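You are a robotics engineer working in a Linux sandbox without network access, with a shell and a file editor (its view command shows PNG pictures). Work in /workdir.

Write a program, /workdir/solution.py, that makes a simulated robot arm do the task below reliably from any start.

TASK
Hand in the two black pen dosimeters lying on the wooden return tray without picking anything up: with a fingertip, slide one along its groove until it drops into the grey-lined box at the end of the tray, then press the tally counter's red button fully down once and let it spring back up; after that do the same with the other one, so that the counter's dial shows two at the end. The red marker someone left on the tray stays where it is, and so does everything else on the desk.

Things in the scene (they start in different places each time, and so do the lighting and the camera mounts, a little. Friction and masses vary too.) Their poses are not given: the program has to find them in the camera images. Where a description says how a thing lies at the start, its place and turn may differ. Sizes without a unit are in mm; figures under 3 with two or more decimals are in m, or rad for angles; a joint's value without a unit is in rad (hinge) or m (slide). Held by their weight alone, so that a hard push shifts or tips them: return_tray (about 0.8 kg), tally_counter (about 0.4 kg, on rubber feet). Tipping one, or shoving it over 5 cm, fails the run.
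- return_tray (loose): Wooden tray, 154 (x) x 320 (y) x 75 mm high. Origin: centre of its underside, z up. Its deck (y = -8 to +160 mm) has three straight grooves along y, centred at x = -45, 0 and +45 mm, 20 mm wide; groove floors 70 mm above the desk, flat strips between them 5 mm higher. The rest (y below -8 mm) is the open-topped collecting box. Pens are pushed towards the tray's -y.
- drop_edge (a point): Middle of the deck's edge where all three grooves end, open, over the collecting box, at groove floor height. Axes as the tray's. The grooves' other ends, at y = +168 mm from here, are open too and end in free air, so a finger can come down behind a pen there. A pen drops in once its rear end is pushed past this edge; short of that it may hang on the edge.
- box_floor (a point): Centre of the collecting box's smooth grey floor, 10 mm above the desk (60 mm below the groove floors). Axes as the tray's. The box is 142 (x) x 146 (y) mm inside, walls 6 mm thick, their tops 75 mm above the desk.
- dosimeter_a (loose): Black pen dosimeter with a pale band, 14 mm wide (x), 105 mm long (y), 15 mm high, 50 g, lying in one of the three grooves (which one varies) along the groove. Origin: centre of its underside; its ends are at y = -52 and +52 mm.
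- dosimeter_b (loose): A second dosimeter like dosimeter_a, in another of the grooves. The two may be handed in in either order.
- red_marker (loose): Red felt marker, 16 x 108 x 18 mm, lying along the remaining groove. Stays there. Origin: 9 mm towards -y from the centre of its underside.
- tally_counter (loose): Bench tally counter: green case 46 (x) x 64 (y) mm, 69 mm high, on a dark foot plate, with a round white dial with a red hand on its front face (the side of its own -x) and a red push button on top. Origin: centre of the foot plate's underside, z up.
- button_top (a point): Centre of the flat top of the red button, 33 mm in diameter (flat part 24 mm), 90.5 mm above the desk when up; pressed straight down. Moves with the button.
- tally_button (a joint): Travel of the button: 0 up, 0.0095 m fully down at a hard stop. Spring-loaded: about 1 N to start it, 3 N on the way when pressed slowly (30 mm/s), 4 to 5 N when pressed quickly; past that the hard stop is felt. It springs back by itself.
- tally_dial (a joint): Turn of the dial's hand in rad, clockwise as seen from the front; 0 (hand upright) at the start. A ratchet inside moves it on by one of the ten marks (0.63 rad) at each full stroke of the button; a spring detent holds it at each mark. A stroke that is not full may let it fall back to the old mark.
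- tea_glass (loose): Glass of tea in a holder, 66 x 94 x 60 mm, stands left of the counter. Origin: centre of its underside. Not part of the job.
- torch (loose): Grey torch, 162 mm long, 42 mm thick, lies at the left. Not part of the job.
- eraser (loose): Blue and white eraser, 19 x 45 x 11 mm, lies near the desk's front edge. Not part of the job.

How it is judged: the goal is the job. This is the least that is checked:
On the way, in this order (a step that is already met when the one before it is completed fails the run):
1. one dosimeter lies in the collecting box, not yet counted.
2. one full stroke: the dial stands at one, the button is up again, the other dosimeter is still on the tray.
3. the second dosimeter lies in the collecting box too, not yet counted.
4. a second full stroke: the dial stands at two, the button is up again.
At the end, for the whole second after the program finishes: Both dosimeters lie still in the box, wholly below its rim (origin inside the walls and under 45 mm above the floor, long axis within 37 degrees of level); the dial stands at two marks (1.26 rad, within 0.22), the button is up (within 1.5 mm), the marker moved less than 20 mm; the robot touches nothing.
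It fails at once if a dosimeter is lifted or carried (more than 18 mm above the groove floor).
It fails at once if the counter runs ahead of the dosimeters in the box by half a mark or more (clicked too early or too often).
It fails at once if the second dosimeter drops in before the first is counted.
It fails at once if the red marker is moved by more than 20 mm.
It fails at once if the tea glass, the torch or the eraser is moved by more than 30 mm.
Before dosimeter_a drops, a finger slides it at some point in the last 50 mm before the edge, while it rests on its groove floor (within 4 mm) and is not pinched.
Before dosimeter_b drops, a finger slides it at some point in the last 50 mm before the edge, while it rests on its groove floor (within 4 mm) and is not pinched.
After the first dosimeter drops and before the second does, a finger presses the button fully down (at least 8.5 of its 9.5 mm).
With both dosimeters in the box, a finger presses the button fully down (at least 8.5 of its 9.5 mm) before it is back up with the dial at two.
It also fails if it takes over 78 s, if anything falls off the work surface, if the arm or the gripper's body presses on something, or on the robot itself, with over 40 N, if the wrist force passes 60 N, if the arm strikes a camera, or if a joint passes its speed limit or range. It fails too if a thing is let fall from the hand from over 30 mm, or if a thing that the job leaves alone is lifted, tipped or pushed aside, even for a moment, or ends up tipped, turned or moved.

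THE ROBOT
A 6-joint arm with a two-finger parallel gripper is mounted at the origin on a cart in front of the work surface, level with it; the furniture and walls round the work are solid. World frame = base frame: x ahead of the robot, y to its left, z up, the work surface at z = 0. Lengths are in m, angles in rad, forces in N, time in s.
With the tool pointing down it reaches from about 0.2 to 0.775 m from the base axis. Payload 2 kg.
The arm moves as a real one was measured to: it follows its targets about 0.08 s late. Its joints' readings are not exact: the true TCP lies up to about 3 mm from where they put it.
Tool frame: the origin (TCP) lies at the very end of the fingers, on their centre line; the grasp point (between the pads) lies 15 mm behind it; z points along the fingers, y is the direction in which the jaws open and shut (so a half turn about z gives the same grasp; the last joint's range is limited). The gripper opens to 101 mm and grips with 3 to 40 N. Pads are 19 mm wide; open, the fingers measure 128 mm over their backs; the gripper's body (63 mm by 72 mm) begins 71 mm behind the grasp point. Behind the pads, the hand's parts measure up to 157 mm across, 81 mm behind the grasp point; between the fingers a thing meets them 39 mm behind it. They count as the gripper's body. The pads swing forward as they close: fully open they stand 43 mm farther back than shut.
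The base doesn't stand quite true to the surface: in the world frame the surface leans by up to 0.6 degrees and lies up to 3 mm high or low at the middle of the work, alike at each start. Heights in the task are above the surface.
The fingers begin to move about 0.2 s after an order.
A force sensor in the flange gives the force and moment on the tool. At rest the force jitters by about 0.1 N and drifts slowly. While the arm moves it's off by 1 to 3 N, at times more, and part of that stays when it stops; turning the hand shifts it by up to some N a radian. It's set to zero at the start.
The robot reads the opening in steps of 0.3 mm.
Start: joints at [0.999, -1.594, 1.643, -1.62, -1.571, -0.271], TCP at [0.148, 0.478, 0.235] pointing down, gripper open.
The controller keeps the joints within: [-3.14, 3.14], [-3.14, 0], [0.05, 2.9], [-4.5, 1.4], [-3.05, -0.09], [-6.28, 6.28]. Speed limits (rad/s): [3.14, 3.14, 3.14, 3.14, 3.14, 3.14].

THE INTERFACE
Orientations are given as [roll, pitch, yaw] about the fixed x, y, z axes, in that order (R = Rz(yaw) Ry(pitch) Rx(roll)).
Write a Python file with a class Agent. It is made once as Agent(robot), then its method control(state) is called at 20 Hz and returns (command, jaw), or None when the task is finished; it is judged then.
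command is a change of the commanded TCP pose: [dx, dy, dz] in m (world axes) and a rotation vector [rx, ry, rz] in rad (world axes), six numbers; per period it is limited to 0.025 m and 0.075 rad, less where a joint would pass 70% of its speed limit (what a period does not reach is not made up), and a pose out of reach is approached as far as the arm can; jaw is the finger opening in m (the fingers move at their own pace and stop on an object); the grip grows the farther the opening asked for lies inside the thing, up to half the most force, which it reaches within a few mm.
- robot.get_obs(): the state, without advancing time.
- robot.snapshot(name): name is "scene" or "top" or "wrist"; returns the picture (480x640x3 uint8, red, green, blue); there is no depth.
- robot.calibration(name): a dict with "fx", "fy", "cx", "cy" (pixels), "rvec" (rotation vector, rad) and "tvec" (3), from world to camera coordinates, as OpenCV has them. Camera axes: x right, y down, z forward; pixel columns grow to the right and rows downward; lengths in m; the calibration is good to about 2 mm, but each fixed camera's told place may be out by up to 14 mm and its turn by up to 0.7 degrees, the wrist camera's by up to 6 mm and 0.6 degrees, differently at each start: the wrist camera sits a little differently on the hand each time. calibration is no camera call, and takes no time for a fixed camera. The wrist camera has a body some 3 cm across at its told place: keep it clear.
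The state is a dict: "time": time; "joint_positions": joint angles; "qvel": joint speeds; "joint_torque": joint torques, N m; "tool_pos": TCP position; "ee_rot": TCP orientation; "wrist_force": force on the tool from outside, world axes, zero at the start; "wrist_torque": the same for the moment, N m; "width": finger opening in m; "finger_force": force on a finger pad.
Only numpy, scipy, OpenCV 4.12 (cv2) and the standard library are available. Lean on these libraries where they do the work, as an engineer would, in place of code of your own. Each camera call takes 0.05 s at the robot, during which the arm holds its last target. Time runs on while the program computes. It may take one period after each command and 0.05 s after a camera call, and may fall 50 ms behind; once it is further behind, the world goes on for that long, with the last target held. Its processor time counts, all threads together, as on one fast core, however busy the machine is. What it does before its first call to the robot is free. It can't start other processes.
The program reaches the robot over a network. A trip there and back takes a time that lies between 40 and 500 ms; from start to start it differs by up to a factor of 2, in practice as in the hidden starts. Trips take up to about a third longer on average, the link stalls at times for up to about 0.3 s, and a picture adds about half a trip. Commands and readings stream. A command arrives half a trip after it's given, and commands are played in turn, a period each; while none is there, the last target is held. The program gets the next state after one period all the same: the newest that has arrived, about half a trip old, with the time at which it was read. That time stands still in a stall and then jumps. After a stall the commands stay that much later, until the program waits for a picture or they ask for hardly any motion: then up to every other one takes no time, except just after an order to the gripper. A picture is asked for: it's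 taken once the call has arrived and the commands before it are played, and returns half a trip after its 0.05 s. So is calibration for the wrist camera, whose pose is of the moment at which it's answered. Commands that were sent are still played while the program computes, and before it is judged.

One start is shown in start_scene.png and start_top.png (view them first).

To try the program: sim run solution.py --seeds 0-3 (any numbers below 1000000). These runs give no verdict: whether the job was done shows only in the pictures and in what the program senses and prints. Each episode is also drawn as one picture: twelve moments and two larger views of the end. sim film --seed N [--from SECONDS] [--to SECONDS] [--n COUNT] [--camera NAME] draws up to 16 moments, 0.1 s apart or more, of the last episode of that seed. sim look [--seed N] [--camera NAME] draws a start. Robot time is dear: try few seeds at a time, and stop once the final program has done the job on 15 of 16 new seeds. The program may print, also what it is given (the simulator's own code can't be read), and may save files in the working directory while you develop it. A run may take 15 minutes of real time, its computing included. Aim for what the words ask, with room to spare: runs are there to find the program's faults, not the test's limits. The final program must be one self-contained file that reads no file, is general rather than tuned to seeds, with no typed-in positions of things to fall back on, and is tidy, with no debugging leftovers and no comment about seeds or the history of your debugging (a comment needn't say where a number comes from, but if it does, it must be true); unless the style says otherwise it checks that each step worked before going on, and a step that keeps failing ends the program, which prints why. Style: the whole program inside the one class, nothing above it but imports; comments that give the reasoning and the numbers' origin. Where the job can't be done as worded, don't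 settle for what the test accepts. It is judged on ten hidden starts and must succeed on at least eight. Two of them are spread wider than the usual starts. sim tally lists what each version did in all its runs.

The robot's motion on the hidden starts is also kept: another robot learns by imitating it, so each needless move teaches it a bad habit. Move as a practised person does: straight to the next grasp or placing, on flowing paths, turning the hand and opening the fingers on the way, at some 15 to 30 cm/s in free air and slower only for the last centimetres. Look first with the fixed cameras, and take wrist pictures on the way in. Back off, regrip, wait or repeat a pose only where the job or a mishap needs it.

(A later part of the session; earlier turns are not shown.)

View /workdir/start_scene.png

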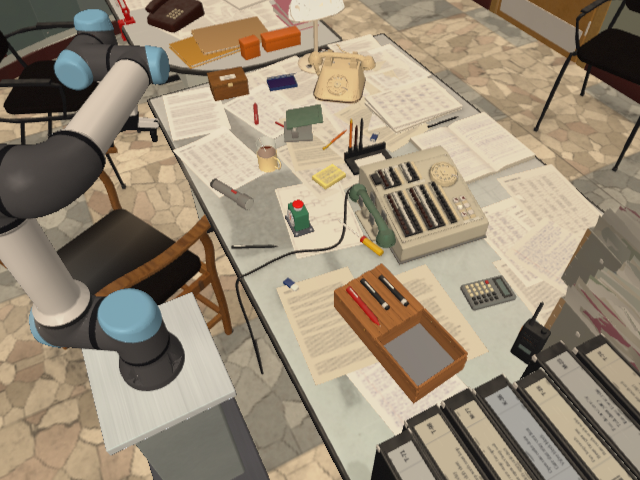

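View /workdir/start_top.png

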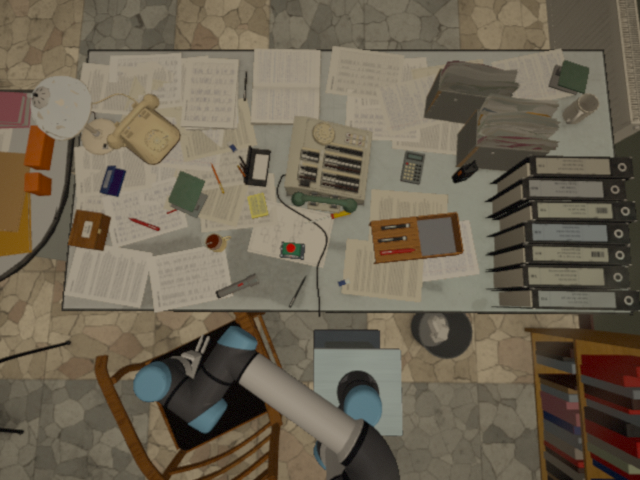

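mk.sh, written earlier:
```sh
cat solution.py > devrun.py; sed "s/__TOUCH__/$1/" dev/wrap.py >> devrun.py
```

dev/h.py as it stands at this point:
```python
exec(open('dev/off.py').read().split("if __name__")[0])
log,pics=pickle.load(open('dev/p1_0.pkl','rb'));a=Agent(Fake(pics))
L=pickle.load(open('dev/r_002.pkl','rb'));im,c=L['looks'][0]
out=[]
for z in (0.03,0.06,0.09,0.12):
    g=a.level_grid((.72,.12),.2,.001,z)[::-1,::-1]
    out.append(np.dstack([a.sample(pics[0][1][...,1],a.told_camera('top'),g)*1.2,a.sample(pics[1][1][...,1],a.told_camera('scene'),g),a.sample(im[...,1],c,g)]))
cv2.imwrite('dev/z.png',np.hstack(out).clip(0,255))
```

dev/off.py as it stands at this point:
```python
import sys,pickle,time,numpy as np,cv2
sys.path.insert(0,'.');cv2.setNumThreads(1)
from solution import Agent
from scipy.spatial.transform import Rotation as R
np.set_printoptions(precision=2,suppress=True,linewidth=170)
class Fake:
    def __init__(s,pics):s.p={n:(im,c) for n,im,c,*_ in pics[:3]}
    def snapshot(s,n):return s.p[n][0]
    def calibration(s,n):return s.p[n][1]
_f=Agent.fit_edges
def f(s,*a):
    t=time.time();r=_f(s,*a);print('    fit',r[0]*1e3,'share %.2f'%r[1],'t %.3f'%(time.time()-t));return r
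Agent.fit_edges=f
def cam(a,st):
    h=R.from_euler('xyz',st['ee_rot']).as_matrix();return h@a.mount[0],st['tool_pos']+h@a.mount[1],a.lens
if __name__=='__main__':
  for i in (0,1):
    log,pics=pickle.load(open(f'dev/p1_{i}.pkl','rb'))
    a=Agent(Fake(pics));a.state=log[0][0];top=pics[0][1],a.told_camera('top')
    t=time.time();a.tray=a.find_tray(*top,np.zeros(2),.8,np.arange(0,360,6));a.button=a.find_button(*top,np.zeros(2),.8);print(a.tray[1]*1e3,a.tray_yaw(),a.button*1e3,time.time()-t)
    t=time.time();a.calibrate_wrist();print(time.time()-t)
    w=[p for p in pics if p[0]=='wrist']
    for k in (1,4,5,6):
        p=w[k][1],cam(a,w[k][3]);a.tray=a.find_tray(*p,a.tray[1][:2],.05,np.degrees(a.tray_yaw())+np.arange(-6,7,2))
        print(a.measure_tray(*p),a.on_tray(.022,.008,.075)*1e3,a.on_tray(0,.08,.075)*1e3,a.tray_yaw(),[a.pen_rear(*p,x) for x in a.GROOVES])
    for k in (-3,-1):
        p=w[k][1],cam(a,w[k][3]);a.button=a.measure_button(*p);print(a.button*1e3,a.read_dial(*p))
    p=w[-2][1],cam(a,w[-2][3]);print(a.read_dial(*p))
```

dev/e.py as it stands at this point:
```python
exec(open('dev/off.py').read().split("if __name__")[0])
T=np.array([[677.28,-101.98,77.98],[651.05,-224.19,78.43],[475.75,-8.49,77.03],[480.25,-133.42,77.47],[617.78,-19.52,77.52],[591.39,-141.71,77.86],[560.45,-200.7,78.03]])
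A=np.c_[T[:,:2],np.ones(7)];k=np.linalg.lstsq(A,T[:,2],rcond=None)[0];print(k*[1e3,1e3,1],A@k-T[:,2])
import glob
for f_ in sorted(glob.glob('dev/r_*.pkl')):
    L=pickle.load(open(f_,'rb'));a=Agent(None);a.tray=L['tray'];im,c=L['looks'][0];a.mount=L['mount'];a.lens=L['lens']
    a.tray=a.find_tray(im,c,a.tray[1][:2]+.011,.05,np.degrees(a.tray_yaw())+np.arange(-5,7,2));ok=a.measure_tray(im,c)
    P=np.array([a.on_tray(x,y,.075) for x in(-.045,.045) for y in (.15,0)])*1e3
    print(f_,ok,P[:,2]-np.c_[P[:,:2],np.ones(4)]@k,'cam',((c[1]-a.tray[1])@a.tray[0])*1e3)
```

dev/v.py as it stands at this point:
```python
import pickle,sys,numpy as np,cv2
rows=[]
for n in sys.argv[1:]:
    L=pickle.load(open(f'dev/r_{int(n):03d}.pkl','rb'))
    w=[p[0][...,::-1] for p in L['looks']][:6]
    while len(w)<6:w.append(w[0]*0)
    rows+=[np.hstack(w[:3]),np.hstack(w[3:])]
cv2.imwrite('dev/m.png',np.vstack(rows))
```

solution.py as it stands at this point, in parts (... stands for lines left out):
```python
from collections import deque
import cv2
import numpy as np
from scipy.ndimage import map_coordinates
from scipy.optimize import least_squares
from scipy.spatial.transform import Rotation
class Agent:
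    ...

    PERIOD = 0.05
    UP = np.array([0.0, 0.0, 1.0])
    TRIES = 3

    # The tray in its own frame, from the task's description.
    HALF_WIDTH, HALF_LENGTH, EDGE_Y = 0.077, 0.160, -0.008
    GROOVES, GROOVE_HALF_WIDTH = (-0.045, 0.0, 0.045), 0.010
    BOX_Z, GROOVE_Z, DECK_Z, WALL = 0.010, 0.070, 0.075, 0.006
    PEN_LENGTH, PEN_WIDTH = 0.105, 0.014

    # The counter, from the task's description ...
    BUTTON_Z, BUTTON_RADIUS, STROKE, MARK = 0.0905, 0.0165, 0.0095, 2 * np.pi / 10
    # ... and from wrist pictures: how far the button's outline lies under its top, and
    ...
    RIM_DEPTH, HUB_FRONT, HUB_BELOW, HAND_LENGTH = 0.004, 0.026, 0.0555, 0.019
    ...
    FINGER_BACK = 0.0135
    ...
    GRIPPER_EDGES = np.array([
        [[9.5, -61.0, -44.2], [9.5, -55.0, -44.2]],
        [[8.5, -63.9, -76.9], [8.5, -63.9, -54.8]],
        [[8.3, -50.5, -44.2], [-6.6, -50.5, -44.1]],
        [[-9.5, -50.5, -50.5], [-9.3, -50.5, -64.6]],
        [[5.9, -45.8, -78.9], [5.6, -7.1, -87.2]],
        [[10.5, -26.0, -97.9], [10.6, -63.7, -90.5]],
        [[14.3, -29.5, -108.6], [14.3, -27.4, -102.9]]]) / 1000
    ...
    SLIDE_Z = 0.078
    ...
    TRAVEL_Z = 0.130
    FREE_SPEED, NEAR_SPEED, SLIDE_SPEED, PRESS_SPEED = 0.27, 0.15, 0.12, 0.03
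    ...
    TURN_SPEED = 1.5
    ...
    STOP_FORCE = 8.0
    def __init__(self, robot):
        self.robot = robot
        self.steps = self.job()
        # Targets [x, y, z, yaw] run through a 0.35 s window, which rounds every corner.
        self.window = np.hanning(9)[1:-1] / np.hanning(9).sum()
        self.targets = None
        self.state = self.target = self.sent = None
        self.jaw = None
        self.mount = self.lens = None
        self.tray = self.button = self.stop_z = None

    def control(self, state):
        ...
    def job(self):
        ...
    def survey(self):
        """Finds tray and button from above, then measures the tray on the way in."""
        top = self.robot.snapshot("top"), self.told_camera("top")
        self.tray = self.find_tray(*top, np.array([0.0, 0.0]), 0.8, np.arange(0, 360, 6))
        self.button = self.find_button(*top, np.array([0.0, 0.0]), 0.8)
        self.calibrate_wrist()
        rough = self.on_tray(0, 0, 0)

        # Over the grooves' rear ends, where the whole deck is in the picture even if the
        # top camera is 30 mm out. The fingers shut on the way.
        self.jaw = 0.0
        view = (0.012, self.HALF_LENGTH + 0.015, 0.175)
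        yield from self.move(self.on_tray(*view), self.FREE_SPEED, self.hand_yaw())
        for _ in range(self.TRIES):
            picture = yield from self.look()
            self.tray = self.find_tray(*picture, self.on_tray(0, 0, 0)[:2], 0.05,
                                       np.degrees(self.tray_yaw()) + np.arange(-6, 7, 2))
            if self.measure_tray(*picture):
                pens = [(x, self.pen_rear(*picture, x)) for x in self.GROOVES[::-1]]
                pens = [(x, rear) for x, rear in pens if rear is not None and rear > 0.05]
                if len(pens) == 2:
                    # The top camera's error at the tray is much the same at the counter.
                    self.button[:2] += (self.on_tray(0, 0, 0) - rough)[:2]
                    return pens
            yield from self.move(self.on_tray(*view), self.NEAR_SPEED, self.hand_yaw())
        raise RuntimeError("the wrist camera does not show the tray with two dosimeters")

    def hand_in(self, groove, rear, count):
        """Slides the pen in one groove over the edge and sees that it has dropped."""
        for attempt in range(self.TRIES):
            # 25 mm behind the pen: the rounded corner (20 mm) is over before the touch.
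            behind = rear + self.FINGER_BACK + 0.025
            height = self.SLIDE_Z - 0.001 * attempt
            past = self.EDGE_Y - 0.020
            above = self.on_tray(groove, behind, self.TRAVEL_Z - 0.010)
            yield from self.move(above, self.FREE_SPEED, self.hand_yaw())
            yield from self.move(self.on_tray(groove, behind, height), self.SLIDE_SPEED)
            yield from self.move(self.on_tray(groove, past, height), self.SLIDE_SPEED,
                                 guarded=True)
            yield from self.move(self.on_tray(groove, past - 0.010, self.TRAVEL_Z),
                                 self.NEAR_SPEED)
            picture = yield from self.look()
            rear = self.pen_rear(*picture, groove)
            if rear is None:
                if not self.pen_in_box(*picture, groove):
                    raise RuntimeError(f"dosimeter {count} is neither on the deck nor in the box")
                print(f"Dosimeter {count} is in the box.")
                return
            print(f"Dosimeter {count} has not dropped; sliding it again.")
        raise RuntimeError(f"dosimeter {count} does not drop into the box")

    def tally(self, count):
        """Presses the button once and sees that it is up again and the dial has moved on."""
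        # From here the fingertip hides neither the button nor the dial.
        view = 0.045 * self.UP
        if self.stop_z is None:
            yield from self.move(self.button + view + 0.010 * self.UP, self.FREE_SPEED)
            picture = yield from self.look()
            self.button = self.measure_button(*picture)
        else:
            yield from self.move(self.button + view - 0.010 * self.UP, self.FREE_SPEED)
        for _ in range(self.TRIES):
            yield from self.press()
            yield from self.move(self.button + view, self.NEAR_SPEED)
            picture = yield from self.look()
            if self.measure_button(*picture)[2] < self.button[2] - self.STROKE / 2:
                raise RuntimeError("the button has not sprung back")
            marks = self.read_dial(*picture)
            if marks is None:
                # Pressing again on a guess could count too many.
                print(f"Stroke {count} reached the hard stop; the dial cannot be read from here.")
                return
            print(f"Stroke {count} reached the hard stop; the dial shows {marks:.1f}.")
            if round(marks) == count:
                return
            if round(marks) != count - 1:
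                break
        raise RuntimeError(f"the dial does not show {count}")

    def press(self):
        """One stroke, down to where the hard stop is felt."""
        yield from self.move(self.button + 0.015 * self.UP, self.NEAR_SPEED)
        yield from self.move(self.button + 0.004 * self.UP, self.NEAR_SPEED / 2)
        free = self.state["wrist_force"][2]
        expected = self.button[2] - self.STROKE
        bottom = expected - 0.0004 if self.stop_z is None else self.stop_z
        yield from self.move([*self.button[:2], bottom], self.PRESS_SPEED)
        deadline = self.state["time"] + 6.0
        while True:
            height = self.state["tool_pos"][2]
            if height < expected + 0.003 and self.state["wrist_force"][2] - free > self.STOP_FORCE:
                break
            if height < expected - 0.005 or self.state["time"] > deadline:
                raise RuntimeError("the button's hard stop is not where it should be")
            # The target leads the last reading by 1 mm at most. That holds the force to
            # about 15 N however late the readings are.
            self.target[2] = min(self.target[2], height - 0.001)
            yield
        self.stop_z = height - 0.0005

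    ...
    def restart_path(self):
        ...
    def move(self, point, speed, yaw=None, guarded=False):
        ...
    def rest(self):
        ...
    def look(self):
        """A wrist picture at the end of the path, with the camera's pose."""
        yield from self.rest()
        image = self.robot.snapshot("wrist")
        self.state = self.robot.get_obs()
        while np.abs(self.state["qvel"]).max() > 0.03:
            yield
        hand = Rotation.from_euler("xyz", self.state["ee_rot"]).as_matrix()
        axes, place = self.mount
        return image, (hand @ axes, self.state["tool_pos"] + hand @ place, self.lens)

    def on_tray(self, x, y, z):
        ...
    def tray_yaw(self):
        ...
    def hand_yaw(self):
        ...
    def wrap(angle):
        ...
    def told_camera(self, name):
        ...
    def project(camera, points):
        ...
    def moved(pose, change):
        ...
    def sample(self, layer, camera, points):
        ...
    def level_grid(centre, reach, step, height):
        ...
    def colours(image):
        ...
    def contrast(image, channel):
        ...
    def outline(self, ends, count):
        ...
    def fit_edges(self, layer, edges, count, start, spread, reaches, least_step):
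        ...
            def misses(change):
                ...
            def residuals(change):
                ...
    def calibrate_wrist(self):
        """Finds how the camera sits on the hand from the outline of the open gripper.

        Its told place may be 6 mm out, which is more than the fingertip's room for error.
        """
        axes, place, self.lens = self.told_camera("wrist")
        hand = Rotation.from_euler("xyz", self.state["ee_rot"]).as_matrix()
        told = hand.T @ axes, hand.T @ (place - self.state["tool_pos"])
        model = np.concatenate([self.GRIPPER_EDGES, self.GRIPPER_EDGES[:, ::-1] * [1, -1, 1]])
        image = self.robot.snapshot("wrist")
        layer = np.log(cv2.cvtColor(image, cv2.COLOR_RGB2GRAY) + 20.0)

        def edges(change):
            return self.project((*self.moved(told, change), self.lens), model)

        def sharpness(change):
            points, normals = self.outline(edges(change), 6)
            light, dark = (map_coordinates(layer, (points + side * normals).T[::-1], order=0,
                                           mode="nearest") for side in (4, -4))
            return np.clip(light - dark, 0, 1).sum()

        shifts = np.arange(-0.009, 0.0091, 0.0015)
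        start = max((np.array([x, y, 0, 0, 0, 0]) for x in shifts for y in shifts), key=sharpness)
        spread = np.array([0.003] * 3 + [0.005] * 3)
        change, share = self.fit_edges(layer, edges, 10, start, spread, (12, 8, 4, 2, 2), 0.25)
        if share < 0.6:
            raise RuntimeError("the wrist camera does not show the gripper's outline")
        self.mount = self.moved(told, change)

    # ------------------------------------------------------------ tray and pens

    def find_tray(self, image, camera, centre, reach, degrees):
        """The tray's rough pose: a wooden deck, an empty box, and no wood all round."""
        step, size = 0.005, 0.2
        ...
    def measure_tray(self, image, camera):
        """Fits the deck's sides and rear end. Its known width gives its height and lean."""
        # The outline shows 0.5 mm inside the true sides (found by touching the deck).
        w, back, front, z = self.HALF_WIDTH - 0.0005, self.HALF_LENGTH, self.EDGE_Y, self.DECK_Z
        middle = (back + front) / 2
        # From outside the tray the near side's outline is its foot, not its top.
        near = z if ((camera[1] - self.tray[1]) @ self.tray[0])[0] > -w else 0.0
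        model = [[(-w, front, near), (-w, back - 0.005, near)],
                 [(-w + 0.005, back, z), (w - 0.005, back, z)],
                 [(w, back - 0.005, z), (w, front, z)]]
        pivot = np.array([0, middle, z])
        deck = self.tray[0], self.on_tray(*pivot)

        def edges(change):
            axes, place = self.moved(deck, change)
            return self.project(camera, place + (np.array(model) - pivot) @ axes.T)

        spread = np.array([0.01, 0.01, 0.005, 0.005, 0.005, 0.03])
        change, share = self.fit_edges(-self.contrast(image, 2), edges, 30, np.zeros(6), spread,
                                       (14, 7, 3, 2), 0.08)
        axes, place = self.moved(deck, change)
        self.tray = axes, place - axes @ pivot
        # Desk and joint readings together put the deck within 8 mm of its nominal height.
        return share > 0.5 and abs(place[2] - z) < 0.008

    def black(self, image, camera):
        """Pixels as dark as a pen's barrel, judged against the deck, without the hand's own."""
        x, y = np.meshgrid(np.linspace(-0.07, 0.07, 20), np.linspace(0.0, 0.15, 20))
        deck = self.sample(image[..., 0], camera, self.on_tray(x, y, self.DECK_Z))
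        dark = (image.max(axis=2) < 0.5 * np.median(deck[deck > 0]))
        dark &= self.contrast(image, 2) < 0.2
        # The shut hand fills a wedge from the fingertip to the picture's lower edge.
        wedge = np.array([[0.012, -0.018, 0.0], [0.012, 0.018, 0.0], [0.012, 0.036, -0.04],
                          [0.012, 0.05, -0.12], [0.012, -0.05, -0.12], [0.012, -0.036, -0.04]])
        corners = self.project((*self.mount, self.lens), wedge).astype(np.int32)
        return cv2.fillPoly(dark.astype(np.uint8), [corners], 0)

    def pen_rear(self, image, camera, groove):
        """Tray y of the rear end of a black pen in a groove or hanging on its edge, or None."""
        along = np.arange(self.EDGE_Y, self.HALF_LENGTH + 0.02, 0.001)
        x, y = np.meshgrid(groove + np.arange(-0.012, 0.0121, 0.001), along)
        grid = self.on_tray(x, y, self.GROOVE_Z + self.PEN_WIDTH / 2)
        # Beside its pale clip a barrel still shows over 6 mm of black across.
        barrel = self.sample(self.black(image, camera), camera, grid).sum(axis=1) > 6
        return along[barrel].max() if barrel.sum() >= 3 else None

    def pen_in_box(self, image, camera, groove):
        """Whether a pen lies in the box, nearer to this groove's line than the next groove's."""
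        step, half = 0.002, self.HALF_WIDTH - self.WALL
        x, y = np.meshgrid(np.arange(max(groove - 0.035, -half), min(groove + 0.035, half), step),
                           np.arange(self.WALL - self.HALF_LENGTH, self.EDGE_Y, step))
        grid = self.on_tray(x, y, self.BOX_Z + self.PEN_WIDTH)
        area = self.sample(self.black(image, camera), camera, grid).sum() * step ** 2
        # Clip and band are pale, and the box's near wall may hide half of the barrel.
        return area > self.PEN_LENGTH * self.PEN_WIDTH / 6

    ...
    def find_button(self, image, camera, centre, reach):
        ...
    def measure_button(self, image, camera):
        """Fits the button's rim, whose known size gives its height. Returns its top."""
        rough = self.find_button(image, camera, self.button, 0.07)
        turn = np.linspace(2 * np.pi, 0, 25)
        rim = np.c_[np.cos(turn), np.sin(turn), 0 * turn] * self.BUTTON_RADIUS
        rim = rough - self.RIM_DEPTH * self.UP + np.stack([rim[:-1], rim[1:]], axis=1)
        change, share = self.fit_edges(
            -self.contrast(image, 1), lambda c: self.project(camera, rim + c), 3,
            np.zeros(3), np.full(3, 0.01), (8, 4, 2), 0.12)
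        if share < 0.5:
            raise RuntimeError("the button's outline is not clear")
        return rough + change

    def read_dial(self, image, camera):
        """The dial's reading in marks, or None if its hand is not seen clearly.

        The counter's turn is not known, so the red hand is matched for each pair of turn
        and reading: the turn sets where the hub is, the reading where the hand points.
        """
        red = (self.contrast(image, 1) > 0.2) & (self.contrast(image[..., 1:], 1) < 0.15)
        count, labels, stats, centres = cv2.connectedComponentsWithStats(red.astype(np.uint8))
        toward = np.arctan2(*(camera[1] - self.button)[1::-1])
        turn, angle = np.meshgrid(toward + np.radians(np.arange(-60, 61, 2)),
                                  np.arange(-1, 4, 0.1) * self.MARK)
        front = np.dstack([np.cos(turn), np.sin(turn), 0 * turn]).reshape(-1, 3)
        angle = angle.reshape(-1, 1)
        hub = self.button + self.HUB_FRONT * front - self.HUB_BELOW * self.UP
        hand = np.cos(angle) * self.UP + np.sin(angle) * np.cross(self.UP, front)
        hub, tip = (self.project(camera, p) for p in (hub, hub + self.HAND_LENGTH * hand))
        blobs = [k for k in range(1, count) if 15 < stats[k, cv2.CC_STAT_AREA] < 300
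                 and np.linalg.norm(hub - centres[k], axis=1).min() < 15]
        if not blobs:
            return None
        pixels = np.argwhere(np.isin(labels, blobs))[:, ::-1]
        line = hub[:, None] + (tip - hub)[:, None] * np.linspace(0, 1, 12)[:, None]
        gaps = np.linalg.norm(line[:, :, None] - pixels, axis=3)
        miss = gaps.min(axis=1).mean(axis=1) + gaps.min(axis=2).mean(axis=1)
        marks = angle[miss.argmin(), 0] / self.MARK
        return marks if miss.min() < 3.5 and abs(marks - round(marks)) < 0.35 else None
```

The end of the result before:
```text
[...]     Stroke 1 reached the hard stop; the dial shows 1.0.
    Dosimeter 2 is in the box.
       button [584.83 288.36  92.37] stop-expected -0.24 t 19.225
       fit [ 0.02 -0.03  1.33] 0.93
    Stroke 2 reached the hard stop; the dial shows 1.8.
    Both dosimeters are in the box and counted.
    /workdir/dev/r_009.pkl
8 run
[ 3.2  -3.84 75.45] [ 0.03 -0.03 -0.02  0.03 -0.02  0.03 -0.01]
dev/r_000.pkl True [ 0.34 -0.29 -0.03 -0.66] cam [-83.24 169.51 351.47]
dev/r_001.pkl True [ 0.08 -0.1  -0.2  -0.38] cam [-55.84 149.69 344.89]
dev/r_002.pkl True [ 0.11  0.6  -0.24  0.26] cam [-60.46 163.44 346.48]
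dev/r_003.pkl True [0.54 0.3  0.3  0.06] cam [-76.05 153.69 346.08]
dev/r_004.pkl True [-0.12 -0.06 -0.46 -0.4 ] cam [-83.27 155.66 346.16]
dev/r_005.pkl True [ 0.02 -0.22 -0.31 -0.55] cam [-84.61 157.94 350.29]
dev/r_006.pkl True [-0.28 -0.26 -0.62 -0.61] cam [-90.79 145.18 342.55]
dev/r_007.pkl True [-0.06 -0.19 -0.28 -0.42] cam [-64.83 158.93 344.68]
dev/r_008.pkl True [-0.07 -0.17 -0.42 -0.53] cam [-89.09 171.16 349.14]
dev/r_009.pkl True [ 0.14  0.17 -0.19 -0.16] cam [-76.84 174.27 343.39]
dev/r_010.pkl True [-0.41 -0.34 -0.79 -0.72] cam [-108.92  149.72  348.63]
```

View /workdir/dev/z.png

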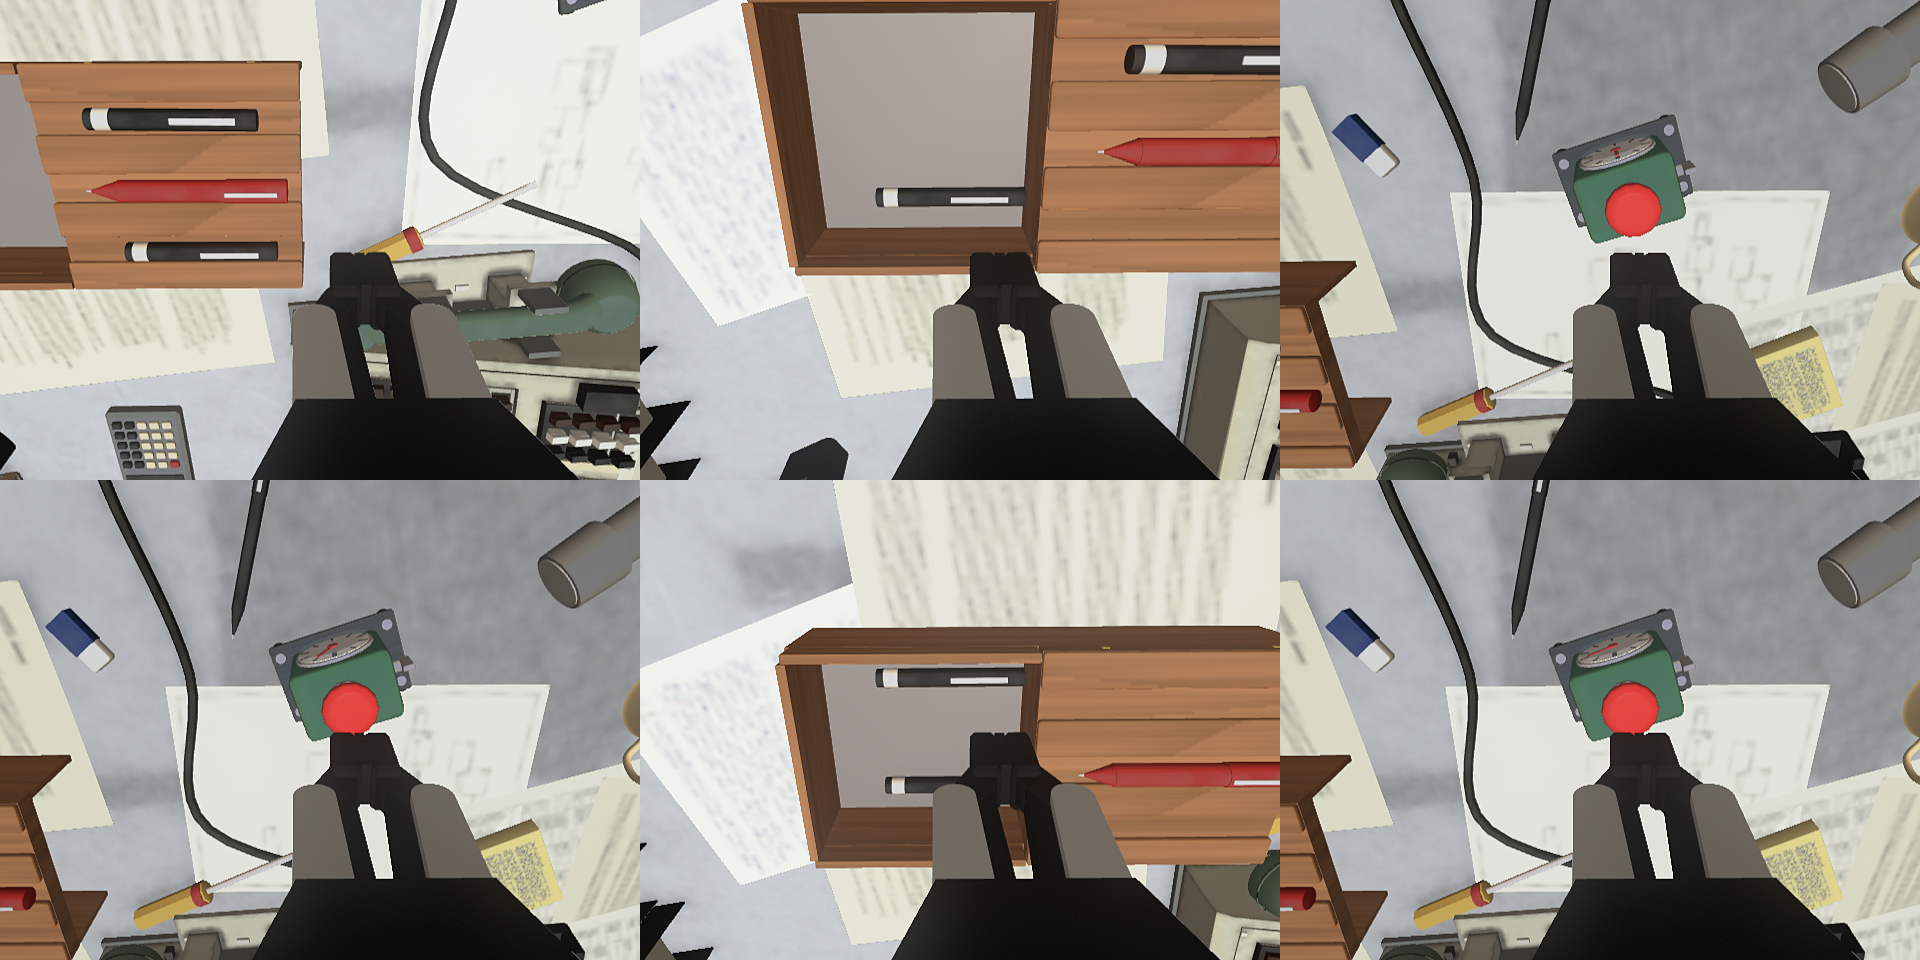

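```bash
cd /workdir; python3 -c "
import pickle,cv2,numpy as np
g=lambda n,k:pickle.load(open(f'dev/r_{n:03d}.pkl','rb'))['looks'][k][0][...,::-1]
cv2.imwrite('dev/z.png',np.vstack([np.hstack([g(3,0),g(9,0)]),np.hstack([g(4,2),g(10,5)])]))"
```

View /workdir/dev/z.png

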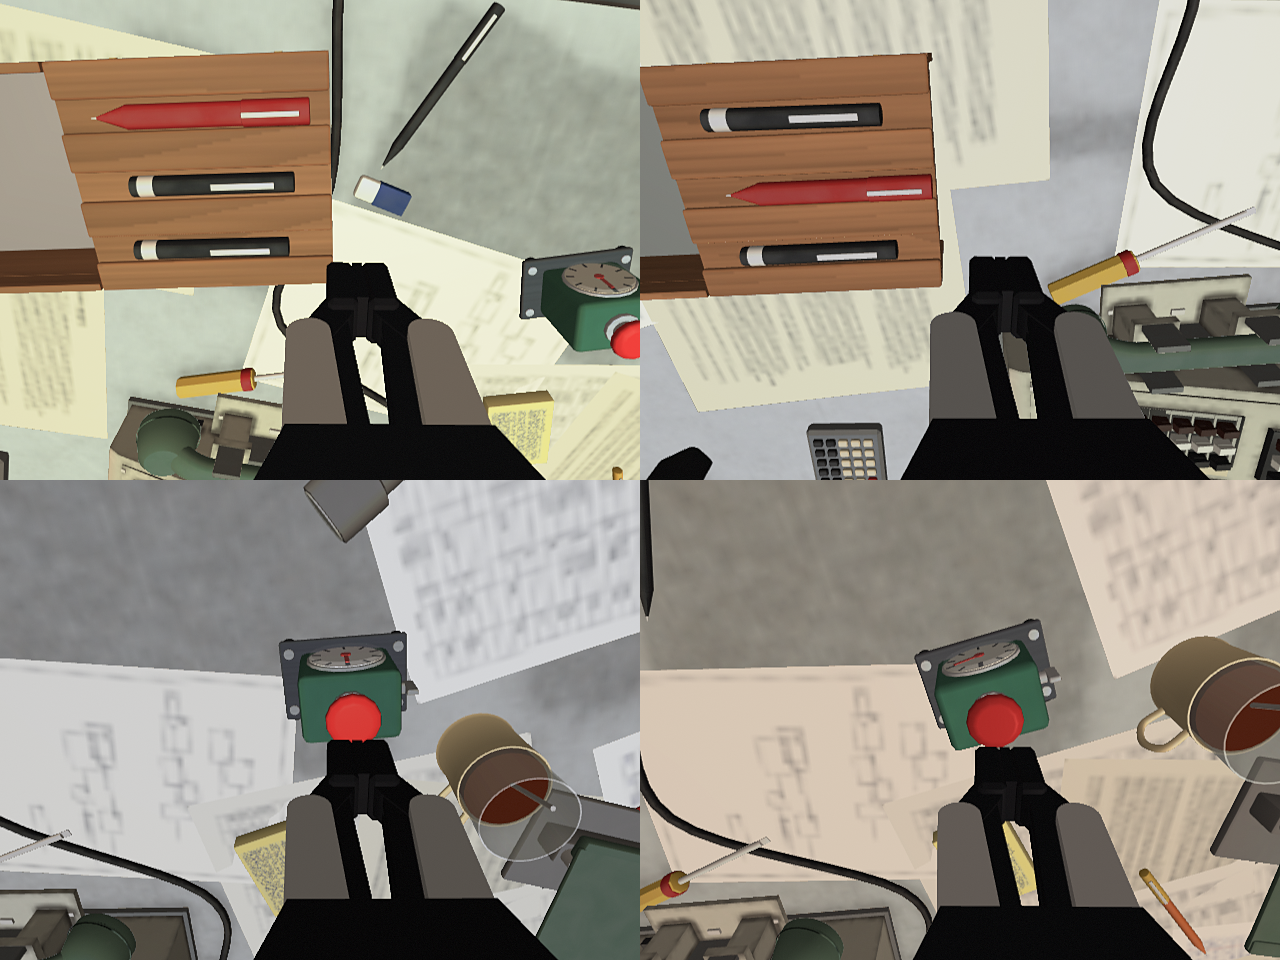

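```bash
cd /workdir; python3 - <<'E'
s=open('solution.py').read()
def rep(a,b):
    global s
    assert s.count(a)==1,a
    s=s.replace(a,b)
rep('''        dark &= self.contrast(image, 2) < 0.2
''','''        return dark & (self.contrast(image, 2) < 0.2) & ~self.hidden
''')
a=s.index("        # The shut hand fills a wedge");b=s.index("    def pen_rear(")
s=s[:a]+"\n"+s[b:]
rep("dark = (image.max(axis=2) < 0.5 * np.median(deck[deck > 0]))","dark = image.max(axis=2) < 0.5 * np.median(deck[deck > 0])")
rep('''        self.mount = self.moved(told, change)
''','''        self.mount = self.moved(told, change)

        # Once shut, the hand hides a wedge from the fingertip to the picture's lower edge.
        half = np.array([[0.012, 0.018, 0.0], [0.012, 0.036, -0.04], [0.012, 0.05, -0.12]])
        wedge = self.project((*self.mount, self.lens), np.r_[half, half[::-1] * [1, -1, 1]])
        self.hidden = cv2.fillPoly(np.zeros(layer.shape), [wedge.astype(np.int32)], 1) > 0
''')
rep("self.mount = self.lens = None","self.mount = self.lens = self.hidden = None")
a=s.index("    def pen_rear(");b=s.index("    def pen_in_box(")
s=s[:a]+'''    def pen_rear(self, image, camera, groove, least):
        """Tray y of a pen's rear end, or None if the groove shows less barrel than least."""
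        # The last 15 mm are left out, as black things on the desk show just beyond them.
        step = 0.001
        along = np.arange(self.EDGE_Y, self.HALF_LENGTH - 0.015, step)
        x, y = np.meshgrid(groove + np.arange(-0.012, 0.0121, step), along)
        grid = self.on_tray(x, y, self.GROOVE_Z + self.PEN_WIDTH / 2)
        # Beside its pale clip a barrel still shows over 6 mm of black across.
        barrel = self.sample(self.black(image, camera), camera, grid).sum(axis=1) * step > 0.006
        return along[barrel].min() + self.PEN_LENGTH if barrel.sum() * step >= least else None

'''+s[b:]
rep('''                pens = [(x, self.pen_rear(*picture, x)) for x in self.GROOVES[::-1]]
                pens = [(x, rear) for x, rear in pens if rear is not None and rear > 0.05]
''','''                # The far pen goes first; the box's near wall never hides it.
                pens = [(x, self.pen_rear(*picture, x, self.PEN_LENGTH / 3))
                        for x in self.GROOVES[::-1]]
                pens = [(x, rear) for x, rear in pens if rear is not None]
'''.replace("                # The far pen goes first; the box's near wall never hides it.\n",""))
rep('''            rear = self.pen_rear(*picture, groove)
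''','''            # A pen that hangs on the edge shows only its last few mm over the deck.
            rear = self.pen_rear(*picture, groove, 0.003)
''')
rep('''        change, share = self.fit_edges(
            -self.contrast(image, 1)''','''        behind_hand = self.sample(self.hidden, camera, rim).any(axis=1)
        rim = rim[~behind_hand]
        change, share = self.fit_edges(
            -self.contrast(image, 1)''')
rep('''        if share < 0.5:
            raise RuntimeError("the button's''','''        if share * np.mean(~behind_hand) < 0.4:
            raise RuntimeError("the button's''')
rep("GROOVES, GROOVE_HALF_WIDTH = (-0.045, 0.0, 0.045), 0.010","GROOVES = (-0.045, 0.0, 0.045)")
open('solution.py','w').write(s)
E
cat > dev/e2.py <<'E'
import glob,itertools
exec(open('dev/off.py').read().split("if __name__")[0]);Agent.fit_edges=_f
D=[]
for f_ in sorted(glob.glob('dev/r_*.pkl')):
    L=pickle.load(open(f_,'rb'));P={n:(im,L['cal'].get(n)) for n,im,_ in L['pics'][:2]}
    fk=Fake([]);fk.p=P;a=Agent(fk);a.state=L['st'][0][0];a.calibrate_wrist();a.tray=L['tray'];a.button=L['button'];K=L['looks']
    r=[a.pen_rear(*K[0],x,.035) for x in a.GROOVES];print(f_,[x and round(float(x)*1e3) for x in r],end=' ')
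    if len(K)>=6:
        g=[x for x,q in zip(a.GROOVES,r) if q][::-1]
        print([(a.pen_rear(*K[k],x,.003),bool(a.pen_in_box(*K[k],x))) for k,x in zip((1,4),g)],'other lane',a.pen_in_box(*K[1],g[1]),np.array([a.measure_button(*K[k])[2]*1e3 for k in (2,3,5)]))
        a.button=a.measure_button(*K[2]);D.append((a,K))
    else: print()
if len(sys.argv)>1:
  for fr,be,ln in itertools.product((.025,.026,.027),(.053,.0555,.058),(.017,.019)):
    Agent.HUB_FRONT,Agent.HUB_BELOW,Agent.HAND_LENGTH=fr,be,ln
    o=np.array([[a.read_dial(*K[k]) for k in (2,3,5)] for a,K in D],float)
    print(fr,be,ln,np.nanmean(o,0),np.nanstd(o,0),np.isnan(o).sum(0))
E
python3 dev/e2.py d
```

```text
dev/r_000.pkl [132, None, 141] [(None, True), (None, True)] other lane False [92.18 90.24 90.23]
dev/r_001.pkl [None, 126, 137] [(None, True), (None, True)] other lane False [91.76 90.95 90.94]
dev/r_002.pkl [None, 138, 138] [(None, True), (None, True)] other lane False [92.75 91.73 91.75]
dev/r_003.pkl [None, 134, 128] 
dev/r_004.pkl [None, 134, 134] [(None, True), (None, True)] other lane False [90.48 91.87 91.77]
dev/r_005.pkl [132, 146, None] [(None, True), (None, True)] other lane False [92.73 90.73 90.74]
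dev/r_006.pkl [None, 126, 146] [(None, True), (None, True)] other lane False [90.95 91.68 91.51]
dev/r_007.pkl [147, 136, None] [(None, True), (None, True)] other lane False [92.62 91.38 91.1 ]
dev/r_008.pkl [None, 144, 139] [(None, True), (None, True)] other lane False [92.62 90.99 90.81]
dev/r_009.pkl [127, None, 128] [(None, True), (None, True)] other lane False [92.37 91.37 91.37]
dev/r_010.pkl [144, None, 130] [(None, True), (None, True)] other lane False [93.01 91.95 92.33]
0.025 0.053 0.017 [0.04 1.7  2.76] [0.14 0.   0.08] [2 8 5]
0.025 0.053 0.019 [0.02  nan 2.37] [0.1   nan 0.19] [ 2 10  6]
0.025 0.0555 0.017 [0.01 1.3  2.25] [0.13 0.   0.05] [1 9 6]
0.025 0.0555 0.019 [0.01 1.29 2.13] [0.13 0.03 0.07] [1 2 1]
0.025 0.058 0.017 [-0.    1.22  2.13] [0.18 0.04 0.08] [1 1 0]
0.025 0.058 0.019 [0.01 1.17 1.98] [0.13 0.05 0.1 ] [1 0 0]
0.026 0.053 0.017 [0.11 1.27 2.18] [0.43 0.05 0.06] [0 0 0]
0.026 0.053 0.019 [0.09 1.2  2.04] [0.39 0.   0.09] [0 0 0]
0.026 0.0555 0.017 [0.12 1.11 1.94] [0.36 0.03 0.1 ] [0 0 0]
0.026 0.0555 0.019 [0.12 1.09 1.84] [0.36 0.03 0.05] [0 0 0]
0.026 0.058 0.017 [0.1  0.82 1.73] [0.34 0.57 0.05] [0 0 1]
0.026 0.058 0.019 [0.11 0.99 1.75] [0.33 0.03 0.11] [0 0 4]
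0.027 0.053 0.017 [0.08 0.84 1.79] [0.33 0.58 0.08] [0 0 0]
0.027 0.053 0.019 [0.09 0.99 1.72] [0.32 0.03 0.04] [0 0 2]
0.027 0.0555 0.017 [ 0.06  0.73 -1.  ] [0.31 0.51 0.  ] [0 0 9]
0.027 0.0555 0.019 [ 0.09  0.72 -1.  ] [0.31 0.51 0.  ] [0 0 9]
0.027 0.058 0.017 [ 0.07  0.64 -0.4 ] [0.34 0.45 0.98] [0 0 6]
0.027 0.058 0.019 [0.07 0.79 0.33] [0.33 0.03 1.07] [0 1 3]
/workdir/dev/e2.py:17: RuntimeWarning: Mean of empty slice
  print(fr,be,ln,np.nanmean(o,0),np.nanstd(o,0),np.isnan(o).sum(0))
numpy/lib/_nanfunctions_impl.py:2015: RuntimeWarning: Degrees of freedom <= 0 for slice.
  var = nanvar(a, axis=axis, dtype=dtype, out=out, ddof=ddof,
```

```bash
cd /workdir; python3 - <<'E'
s=open('solution.py').read()
def rep(a,b):
    global s
    assert s.count(a)==1,a
    s=s.replace(a,b)
a=s.index("    def read_dial(")
s=s[:a]+'''    def read_dial(self, image, camera):
        """The mark at which the dial's red hand stands, or None if that is not clear.

        The counter's turn is not known, so the hand is matched for each pair of turn and
        mark: the turn sets where the hub is, the mark how the hand looks from above.
        """
        toward = np.arctan2(*(camera[1] - self.button)[1::-1])
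        turn, angle = np.meshgrid(toward + np.radians(np.arange(-64, 65, 2)),
                                  np.arange(3) * self.MARK)
        front = np.dstack([np.cos(turn), np.sin(turn), 0 * turn])
        hand = np.cos(angle)[..., None] * self.UP + np.sin(angle)[..., None] * np.cross(self.UP, front)
        hub = self.button + self.HUB_FRONT * front - self.HUB_BELOW * self.UP
        line = np.linspace(hub, hub + self.HAND_LENGTH * hand, 12, axis=2)
        line = self.project(camera, line)

        # Red, but neither orange like the wood and the tea nor as large as the button.
        red = (self.contrast(image, 1) > 0.2) & (self.contrast(image[..., 1:], 1) < 0.15)
        count, labels, stats, centres = cv2.connectedComponentsWithStats(red.astype(np.uint8))
        blobs = [k for k in range(1, count) if 3 < stats[k, cv2.CC_STAT_AREA] < 300
                 and np.linalg.norm(line - centres[k], axis=3).min() < 6]
        pixels = np.argwhere(np.isin(labels, blobs))[:, ::-1]
        if len(pixels) < 15:
            return None
        # The shape counts in full. The place counts less: 1 mm of error is 1.6 pixels.
        shift = (pixels.min(axis=0) + pixels.max(axis=0)) / 2 - line.mean(axis=2)
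        gaps = np.linalg.norm((line + shift[:, :, None])[..., None, :] - pixels, axis=4)
        miss = gaps.min(axis=2).mean(axis=2) + gaps.min(axis=3).mean(axis=2)
        miss = (miss + 0.2 * np.linalg.norm(shift, axis=2)).min(axis=1)
        self.dbg = miss
        best, second = np.sort(miss)[:2]
        return int(miss.argmin()) if best < 4.0 and second > best + 0.3 else None
'''
open('solution.py','w').write(s)
E
cat > dev/e3.py <<'E'
sys_argv=__import__('sys').argv;del sys_argv[1:]
import io,contextlib
with contextlib.redirect_stdout(io.StringIO()): exec(open('dev/e2.py').read())
from collections import Counter
rng=np.random.default_rng(0);C=Counter()
for a,K in D:
    B=a.button.copy();o=[]
    for m,k in enumerate((2,3,5)):
        a.button=B;t=time.time();r=a.read_dial(*K[k]);t=time.time()-t;o+=[r,getattr(a,'dbg',None)]
        for i in range(15):
            a.button=B+rng.uniform(-1,1,3)*[.002,.002,.003];C[m,a.read_dial(*K[k])]+=1
    print(*o,'%.3f'%t)
print(C)
E
python3 dev/e3.py
```

```text
0 [2.45 4.43 7.37] 1 [7.12 1.88 4.14] 2 [10.81  4.    1.78] 0.011
0 [2.35 4.05 4.38] 1 [6.13 1.74 4.55] 2 [8.6  4.88 1.79] 0.012
0 [2.42 5.21 7.91] 1 [7.04 1.7  4.33] 2 [11.2   4.17  1.71] 0.011
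0 [2.53 5.17 7.21] 1 [7.6  1.82 4.52] 2 [11.39  4.34  1.83] 0.011
0 [2.35 3.87 5.46] 1 [7.2  1.89 4.58] 2 [10.33  4.32  1.99] 0.011
0 [2.57 4.78 7.67] 1 [6.25 1.7  3.74] 2 [9.69 3.29 1.7 ] 0.011
None [2.47 2.69 4.67] 1 [4.83 1.72 4.83] 2 [7.03 4.89 1.68] 0.010
0 [2.49 4.66 7.46] 1 [6.66 1.71 3.73] 2 [9.85 3.39 1.66] 0.011
0 [2.6  4.92 7.79] 1 [7.19 1.94 4.3 ] 2 [10.77  3.64  1.86] 0.013
0 [2.43 5.27 7.99] 1 [7.21 1.82 4.3 ] 2 [10.49  3.87  1.78] 0.012
Counter({(1, 1): 150, (2, 2): 150, (0, 0): 143, (0, None): 7})
```

```bash
cd /workdir; python3 - <<'E'
s=open('solution.py').read()
def rep(a,b):
    global s
    assert s.count(a)==1,a
    s=s.replace(a,b)
rep("        self.dbg = miss\n","")
rep('''        hand = np.cos(angle)[..., None] * self.UP + np.sin(angle)[..., None] * np.cross(self.UP, front)
''','''        angle = angle[..., None]
        hand = np.cos(angle) * self.UP + np.sin(angle) * np.cross(self.UP, front)
''')
rep('''        line = np.linspace(hub, hub + self.HAND_LENGTH * hand, 12, axis=2)
        line = self.project(camera, line)
''','''        line = self.project(camera, np.linspace(hub, hub + self.HAND_LENGTH * hand, 12, axis=2))
''')
a=s.index("        # From here the fingertip hides neither");b=s.index("    def press(")
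s=s[:a]+'''        if self.stop_z is None:
            # A little short of the button and beyond it as the camera looks, so that the
            # fingertip hides none of its rim even if the rough place is 10 mm out.
            view = self.button + self.tray[0] @ [0.012, -0.015, 0.055]
            yield from self.move(view, self.FREE_SPEED)
            picture = yield from self.look()
            self.button = self.measure_button(*picture)
        else:
            yield from self.move(self.button + 0.035 * self.UP, self.FREE_SPEED)
        for _ in range(self.TRIES):
            yield from self.press()
            yield from self.move(self.button + 0.045 * self.UP, self.NEAR_SPEED)
            picture = yield from self.look()
            if self.measure_button(*picture)[2] < self.button[2] - self.STROKE / 2:
                raise RuntimeError("the button has not sprung back")
            mark = self.read_dial(*picture)
            print(f"Stroke {count} reached the hard stop; the dial shows",
                  "no clear mark." if mark is None else f"{mark}.")
            # An unclear dial leaves the hard stop as proof: a guess could count too many.
            if mark is None or mark == count:
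                return
            if mark != count - 1:
                break
        raise RuntimeError(f"the dial does not show {count}")

'''+s[b:]
rep('''        bottom = expected - 0.0004 if''','''        # 0.4 mm past the stop adds about 5 N to the spring's 3 N and 3 N more of margin.
        bottom = expected - 0.0004 if'''.replace("        # 0.4 mm past the stop adds about 5 N to the spring's 3 N and 3 N more of margin.\n","        # Aiming about half a mm past the stop makes it felt at once, at some 10 N.\n"))
rep("self.stop_z = height - 0.0005","self.stop_z = height - 0.0006")
rep('''        while np.abs(self.state["qvel"]).max() > 0.03:
            yield
''','''        while np.abs(self.state["qvel"]).max() > 0.02:
            yield
        # Motion that the controller has dropped at a limit is not made up by itself.
        if np.linalg.norm(self.state["tool_pos"] - self.sent[:3]) > 0.002:
            self.restart_path()
''')
open('solution.py','w').write(s)
E
sh dev/mk.sh False; sim run devrun.py --seeds 8,15,16,17 | grep -v drawn
cat > dev/t.py <<'E'
import pickle,numpy as np,cv2,sys
img=np.full((260*len(sys.argv[1:]),1700,3),255,np.uint8)
for r,n in enumerate(sys.argv[1:]):
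    L=pickle.load(open(f'dev/r_{int(n):03d}.pkl','rb'));S=[s for s,_ in L['st']]+[p[2] for p in L['pics']]
    t,i=np.unique([s['time'] for s in S],return_index=True);P=np.array([S[k]['tool_pos'] for k in i]);F=np.array([S[k]['wrist_force'][2] for k in i])
    v=np.linalg.norm(np.diff(P,axis=0),axis=1)/np.diff(t);y0=260*r+240
    for k in range(26):cv2.line(img,(k*65,y0),(k*65,y0-230),(225,)*3)
    for x,y,c in (((t[1:]+t[:-1])/2,v*600,(255,0,0)),(t,(P[:,2]-.07)*1300,(0,150,0)),(t,F*8,(0,0,255))):
        cv2.polylines(img,[np.c_[x*65,y0-y].astype(np.int32)],False,c)
    print([round(float(np.linalg.norm(p[2]['tool_pos']-min((s for s in L['st'] if s[0]['time']<=p[2]['time']),key=lambda s:np.linalg.norm(s[1][:3]-p[2]['tool_pos']))[1][:3])*1e3),2) for p in L['pics'][2:]])
cv2.imwrite('dev/z.png',img)
E
python3 dev/t.py 11 12 13 14
```

View /workdir/dev/z.png

```text
seed 8: ran (20.13 s, 0.22 s of it while the program computed)
  peaks (forces smoothed over 0.04 s; joint_speed as a share of its limit): {'wrist_N': 10.3, 'joint_speed': 0.49}
  printed:
       fit [ 0.17  3.91  0.56  4.95  3.61 -2.23] 0.85
       fit [-2.69  0.93  2.09 -2.97 -0.08  2.76] 0.98
       pens [ 45. 128.   0. 135.] deck [437.51 -14.04  77.31] [414.81 144.34  76.84] btn rough [507.52 380.74  90.5 ]
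    Dosimeter 1 is in the box.
       fit [ 0.14 -0.2   2.33] 1.00
       button [507.66 380.54  92.83] stop-expected -0.98 t 10.0667
       fit [0.2  0.02 0.87] 0.98
    Stroke 1 reached the hard stop; the dial shows 1.
    Dosimeter 2 is in the box.
       button [507.66 380.54  92.83] stop-expected -0.98 t 17.9083
       fit [0.22 0.03 0.88] 0.98
    Stroke 2 reached the hard stop; the dial shows 2.
    Both dosimeters are in the box and counted.
    /workdir/dev/r_011.pkl
seed 15: ran (21.55 s, 0.23 s of it while the program computed)
  peaks (forces smoothed over 0.04 s; joint_speed as a share of its limit): {'wrist_N': 11.81, 'joint_speed': 0.45}
  printed:
       fit [-3.21  6.13  2.22 -4.58  8.42 -1.66] 0.86
       fit [-0.08 -1.81  2.04 -1.08  0.35 14.  ] 1.00
       pens [  0. 145. -45. 126.] deck [ 475.95 -117.06   77.13] [512.49  38.71  76.94] btn rough [390.93 427.85  90.5 ]
    Dosimeter 1 is in the box.
       fit [-1.49  0.5   1.74] 1.00
       button [389.44 428.35  92.24] stop-expected -0.59 t 10.8833
       fit [ 0.33 -0.86  0.25] 1.00
    Stroke 1 reached the hard stop; the dial shows 1.
    Dosimeter 2 is in the box.
       button [389.44 428.35  92.24] stop-expected -0.61 t 19.3333
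       fit [ 0.45 -0.77 -0.19] 1.00
    Stroke 2 reached the hard stop; the dial shows 2.
    Both dosimeters are in the box and counted.
    /workdir/dev/r_014.pkl
seed 16: ran (19.26 s, 0.11 s of it while the program computed)
  peaks (forces smoothed over 0.04 s; joint_speed as a share of its limit): {'wrist_N': 11.05, 'joint_speed': 0.49}
  printed:
       fit [1.39 2.75 2.59 2.61 4.7  0.03] 0.84
       fit [ 1.    1.64  1.94 -1.78  0.48 26.51] 0.94
       pens [ 45. 139. -45. 124.] deck [ 458.01 -153.54   77.08] [470.51   5.97  76.79] btn rough [510.98 174.32  90.5 ]
    Dosimeter 1 is in the box.
       fit [0.33 0.59 1.79] 1.00
       button [508.31 177.92  92.29] stop-expected -0.45 t 9.7667
       fit [ 0.12 -0.01  0.79] 1.00
    Stroke 1 reached the hard stop; the dial shows 1.
    Dosimeter 2 is in the box.
       button [508.31 177.92  92.29] stop-expected -0.48 t 17.0167
       fit [ 0.13 -0.01  0.8 ] 1.00
    Stroke 2 reached the hard stop; the dial shows 2.
    Both dosimeters are in the box and counted.
    /workdir/dev/r_012.pkl
seed 17: ran (20.46 s, 0.17 s of it while the program computed)
  peaks (forces smoothed over 0.04 s; joint_speed as a share of its limit): {'wrist_N': 10.21, 'joint_speed': 0.41}
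  printed:
       fit [-4.73  2.58  2.68  4.99 -0.78 -4.67] 0.94
       fit [  0.53  -3.76   2.93  -1.91   0.3  -32.32] 0.98
       pens [ 45. 145. -45. 131.] deck [ 618.08 -243.64   78.07] [628.83 -84.    77.77] btn rough [522.06 157.22  90.5 ]
    Dosimeter 1 is in the box.
       fit [-0.69 -0.96  1.99] 1.00
       button [518.37 159.26  92.49] stop-expected -0.54 t 10.6167
       fit [ 0.36 -0.43  0.42] 1.00
    Stroke 1 reached the hard stop; the dial shows 1.
    Dosimeter 2 is in the box.
       button [518.37 159.26  92.49] stop-expected -0.60 t 18.2
       fit [ 0.35 -0.44  0.36] 0.98
    Stroke 2 reached the hard stop; the dial shows 2.
    Both dosimeters are in the box and counted.
    /workdir/dev/r_013.pkl
4 run
[0.08, 0.08, 0.06, 0.06, 0.07, 0.08]
[0.11, 0.04, 0.07, 0.05, 0.07, 0.06]
[0.19, 0.1, 0.09, 0.07, 0.08, 0.05]
[0.09, 0.08, 0.11, 0.1, 0.07, 0.08]
```

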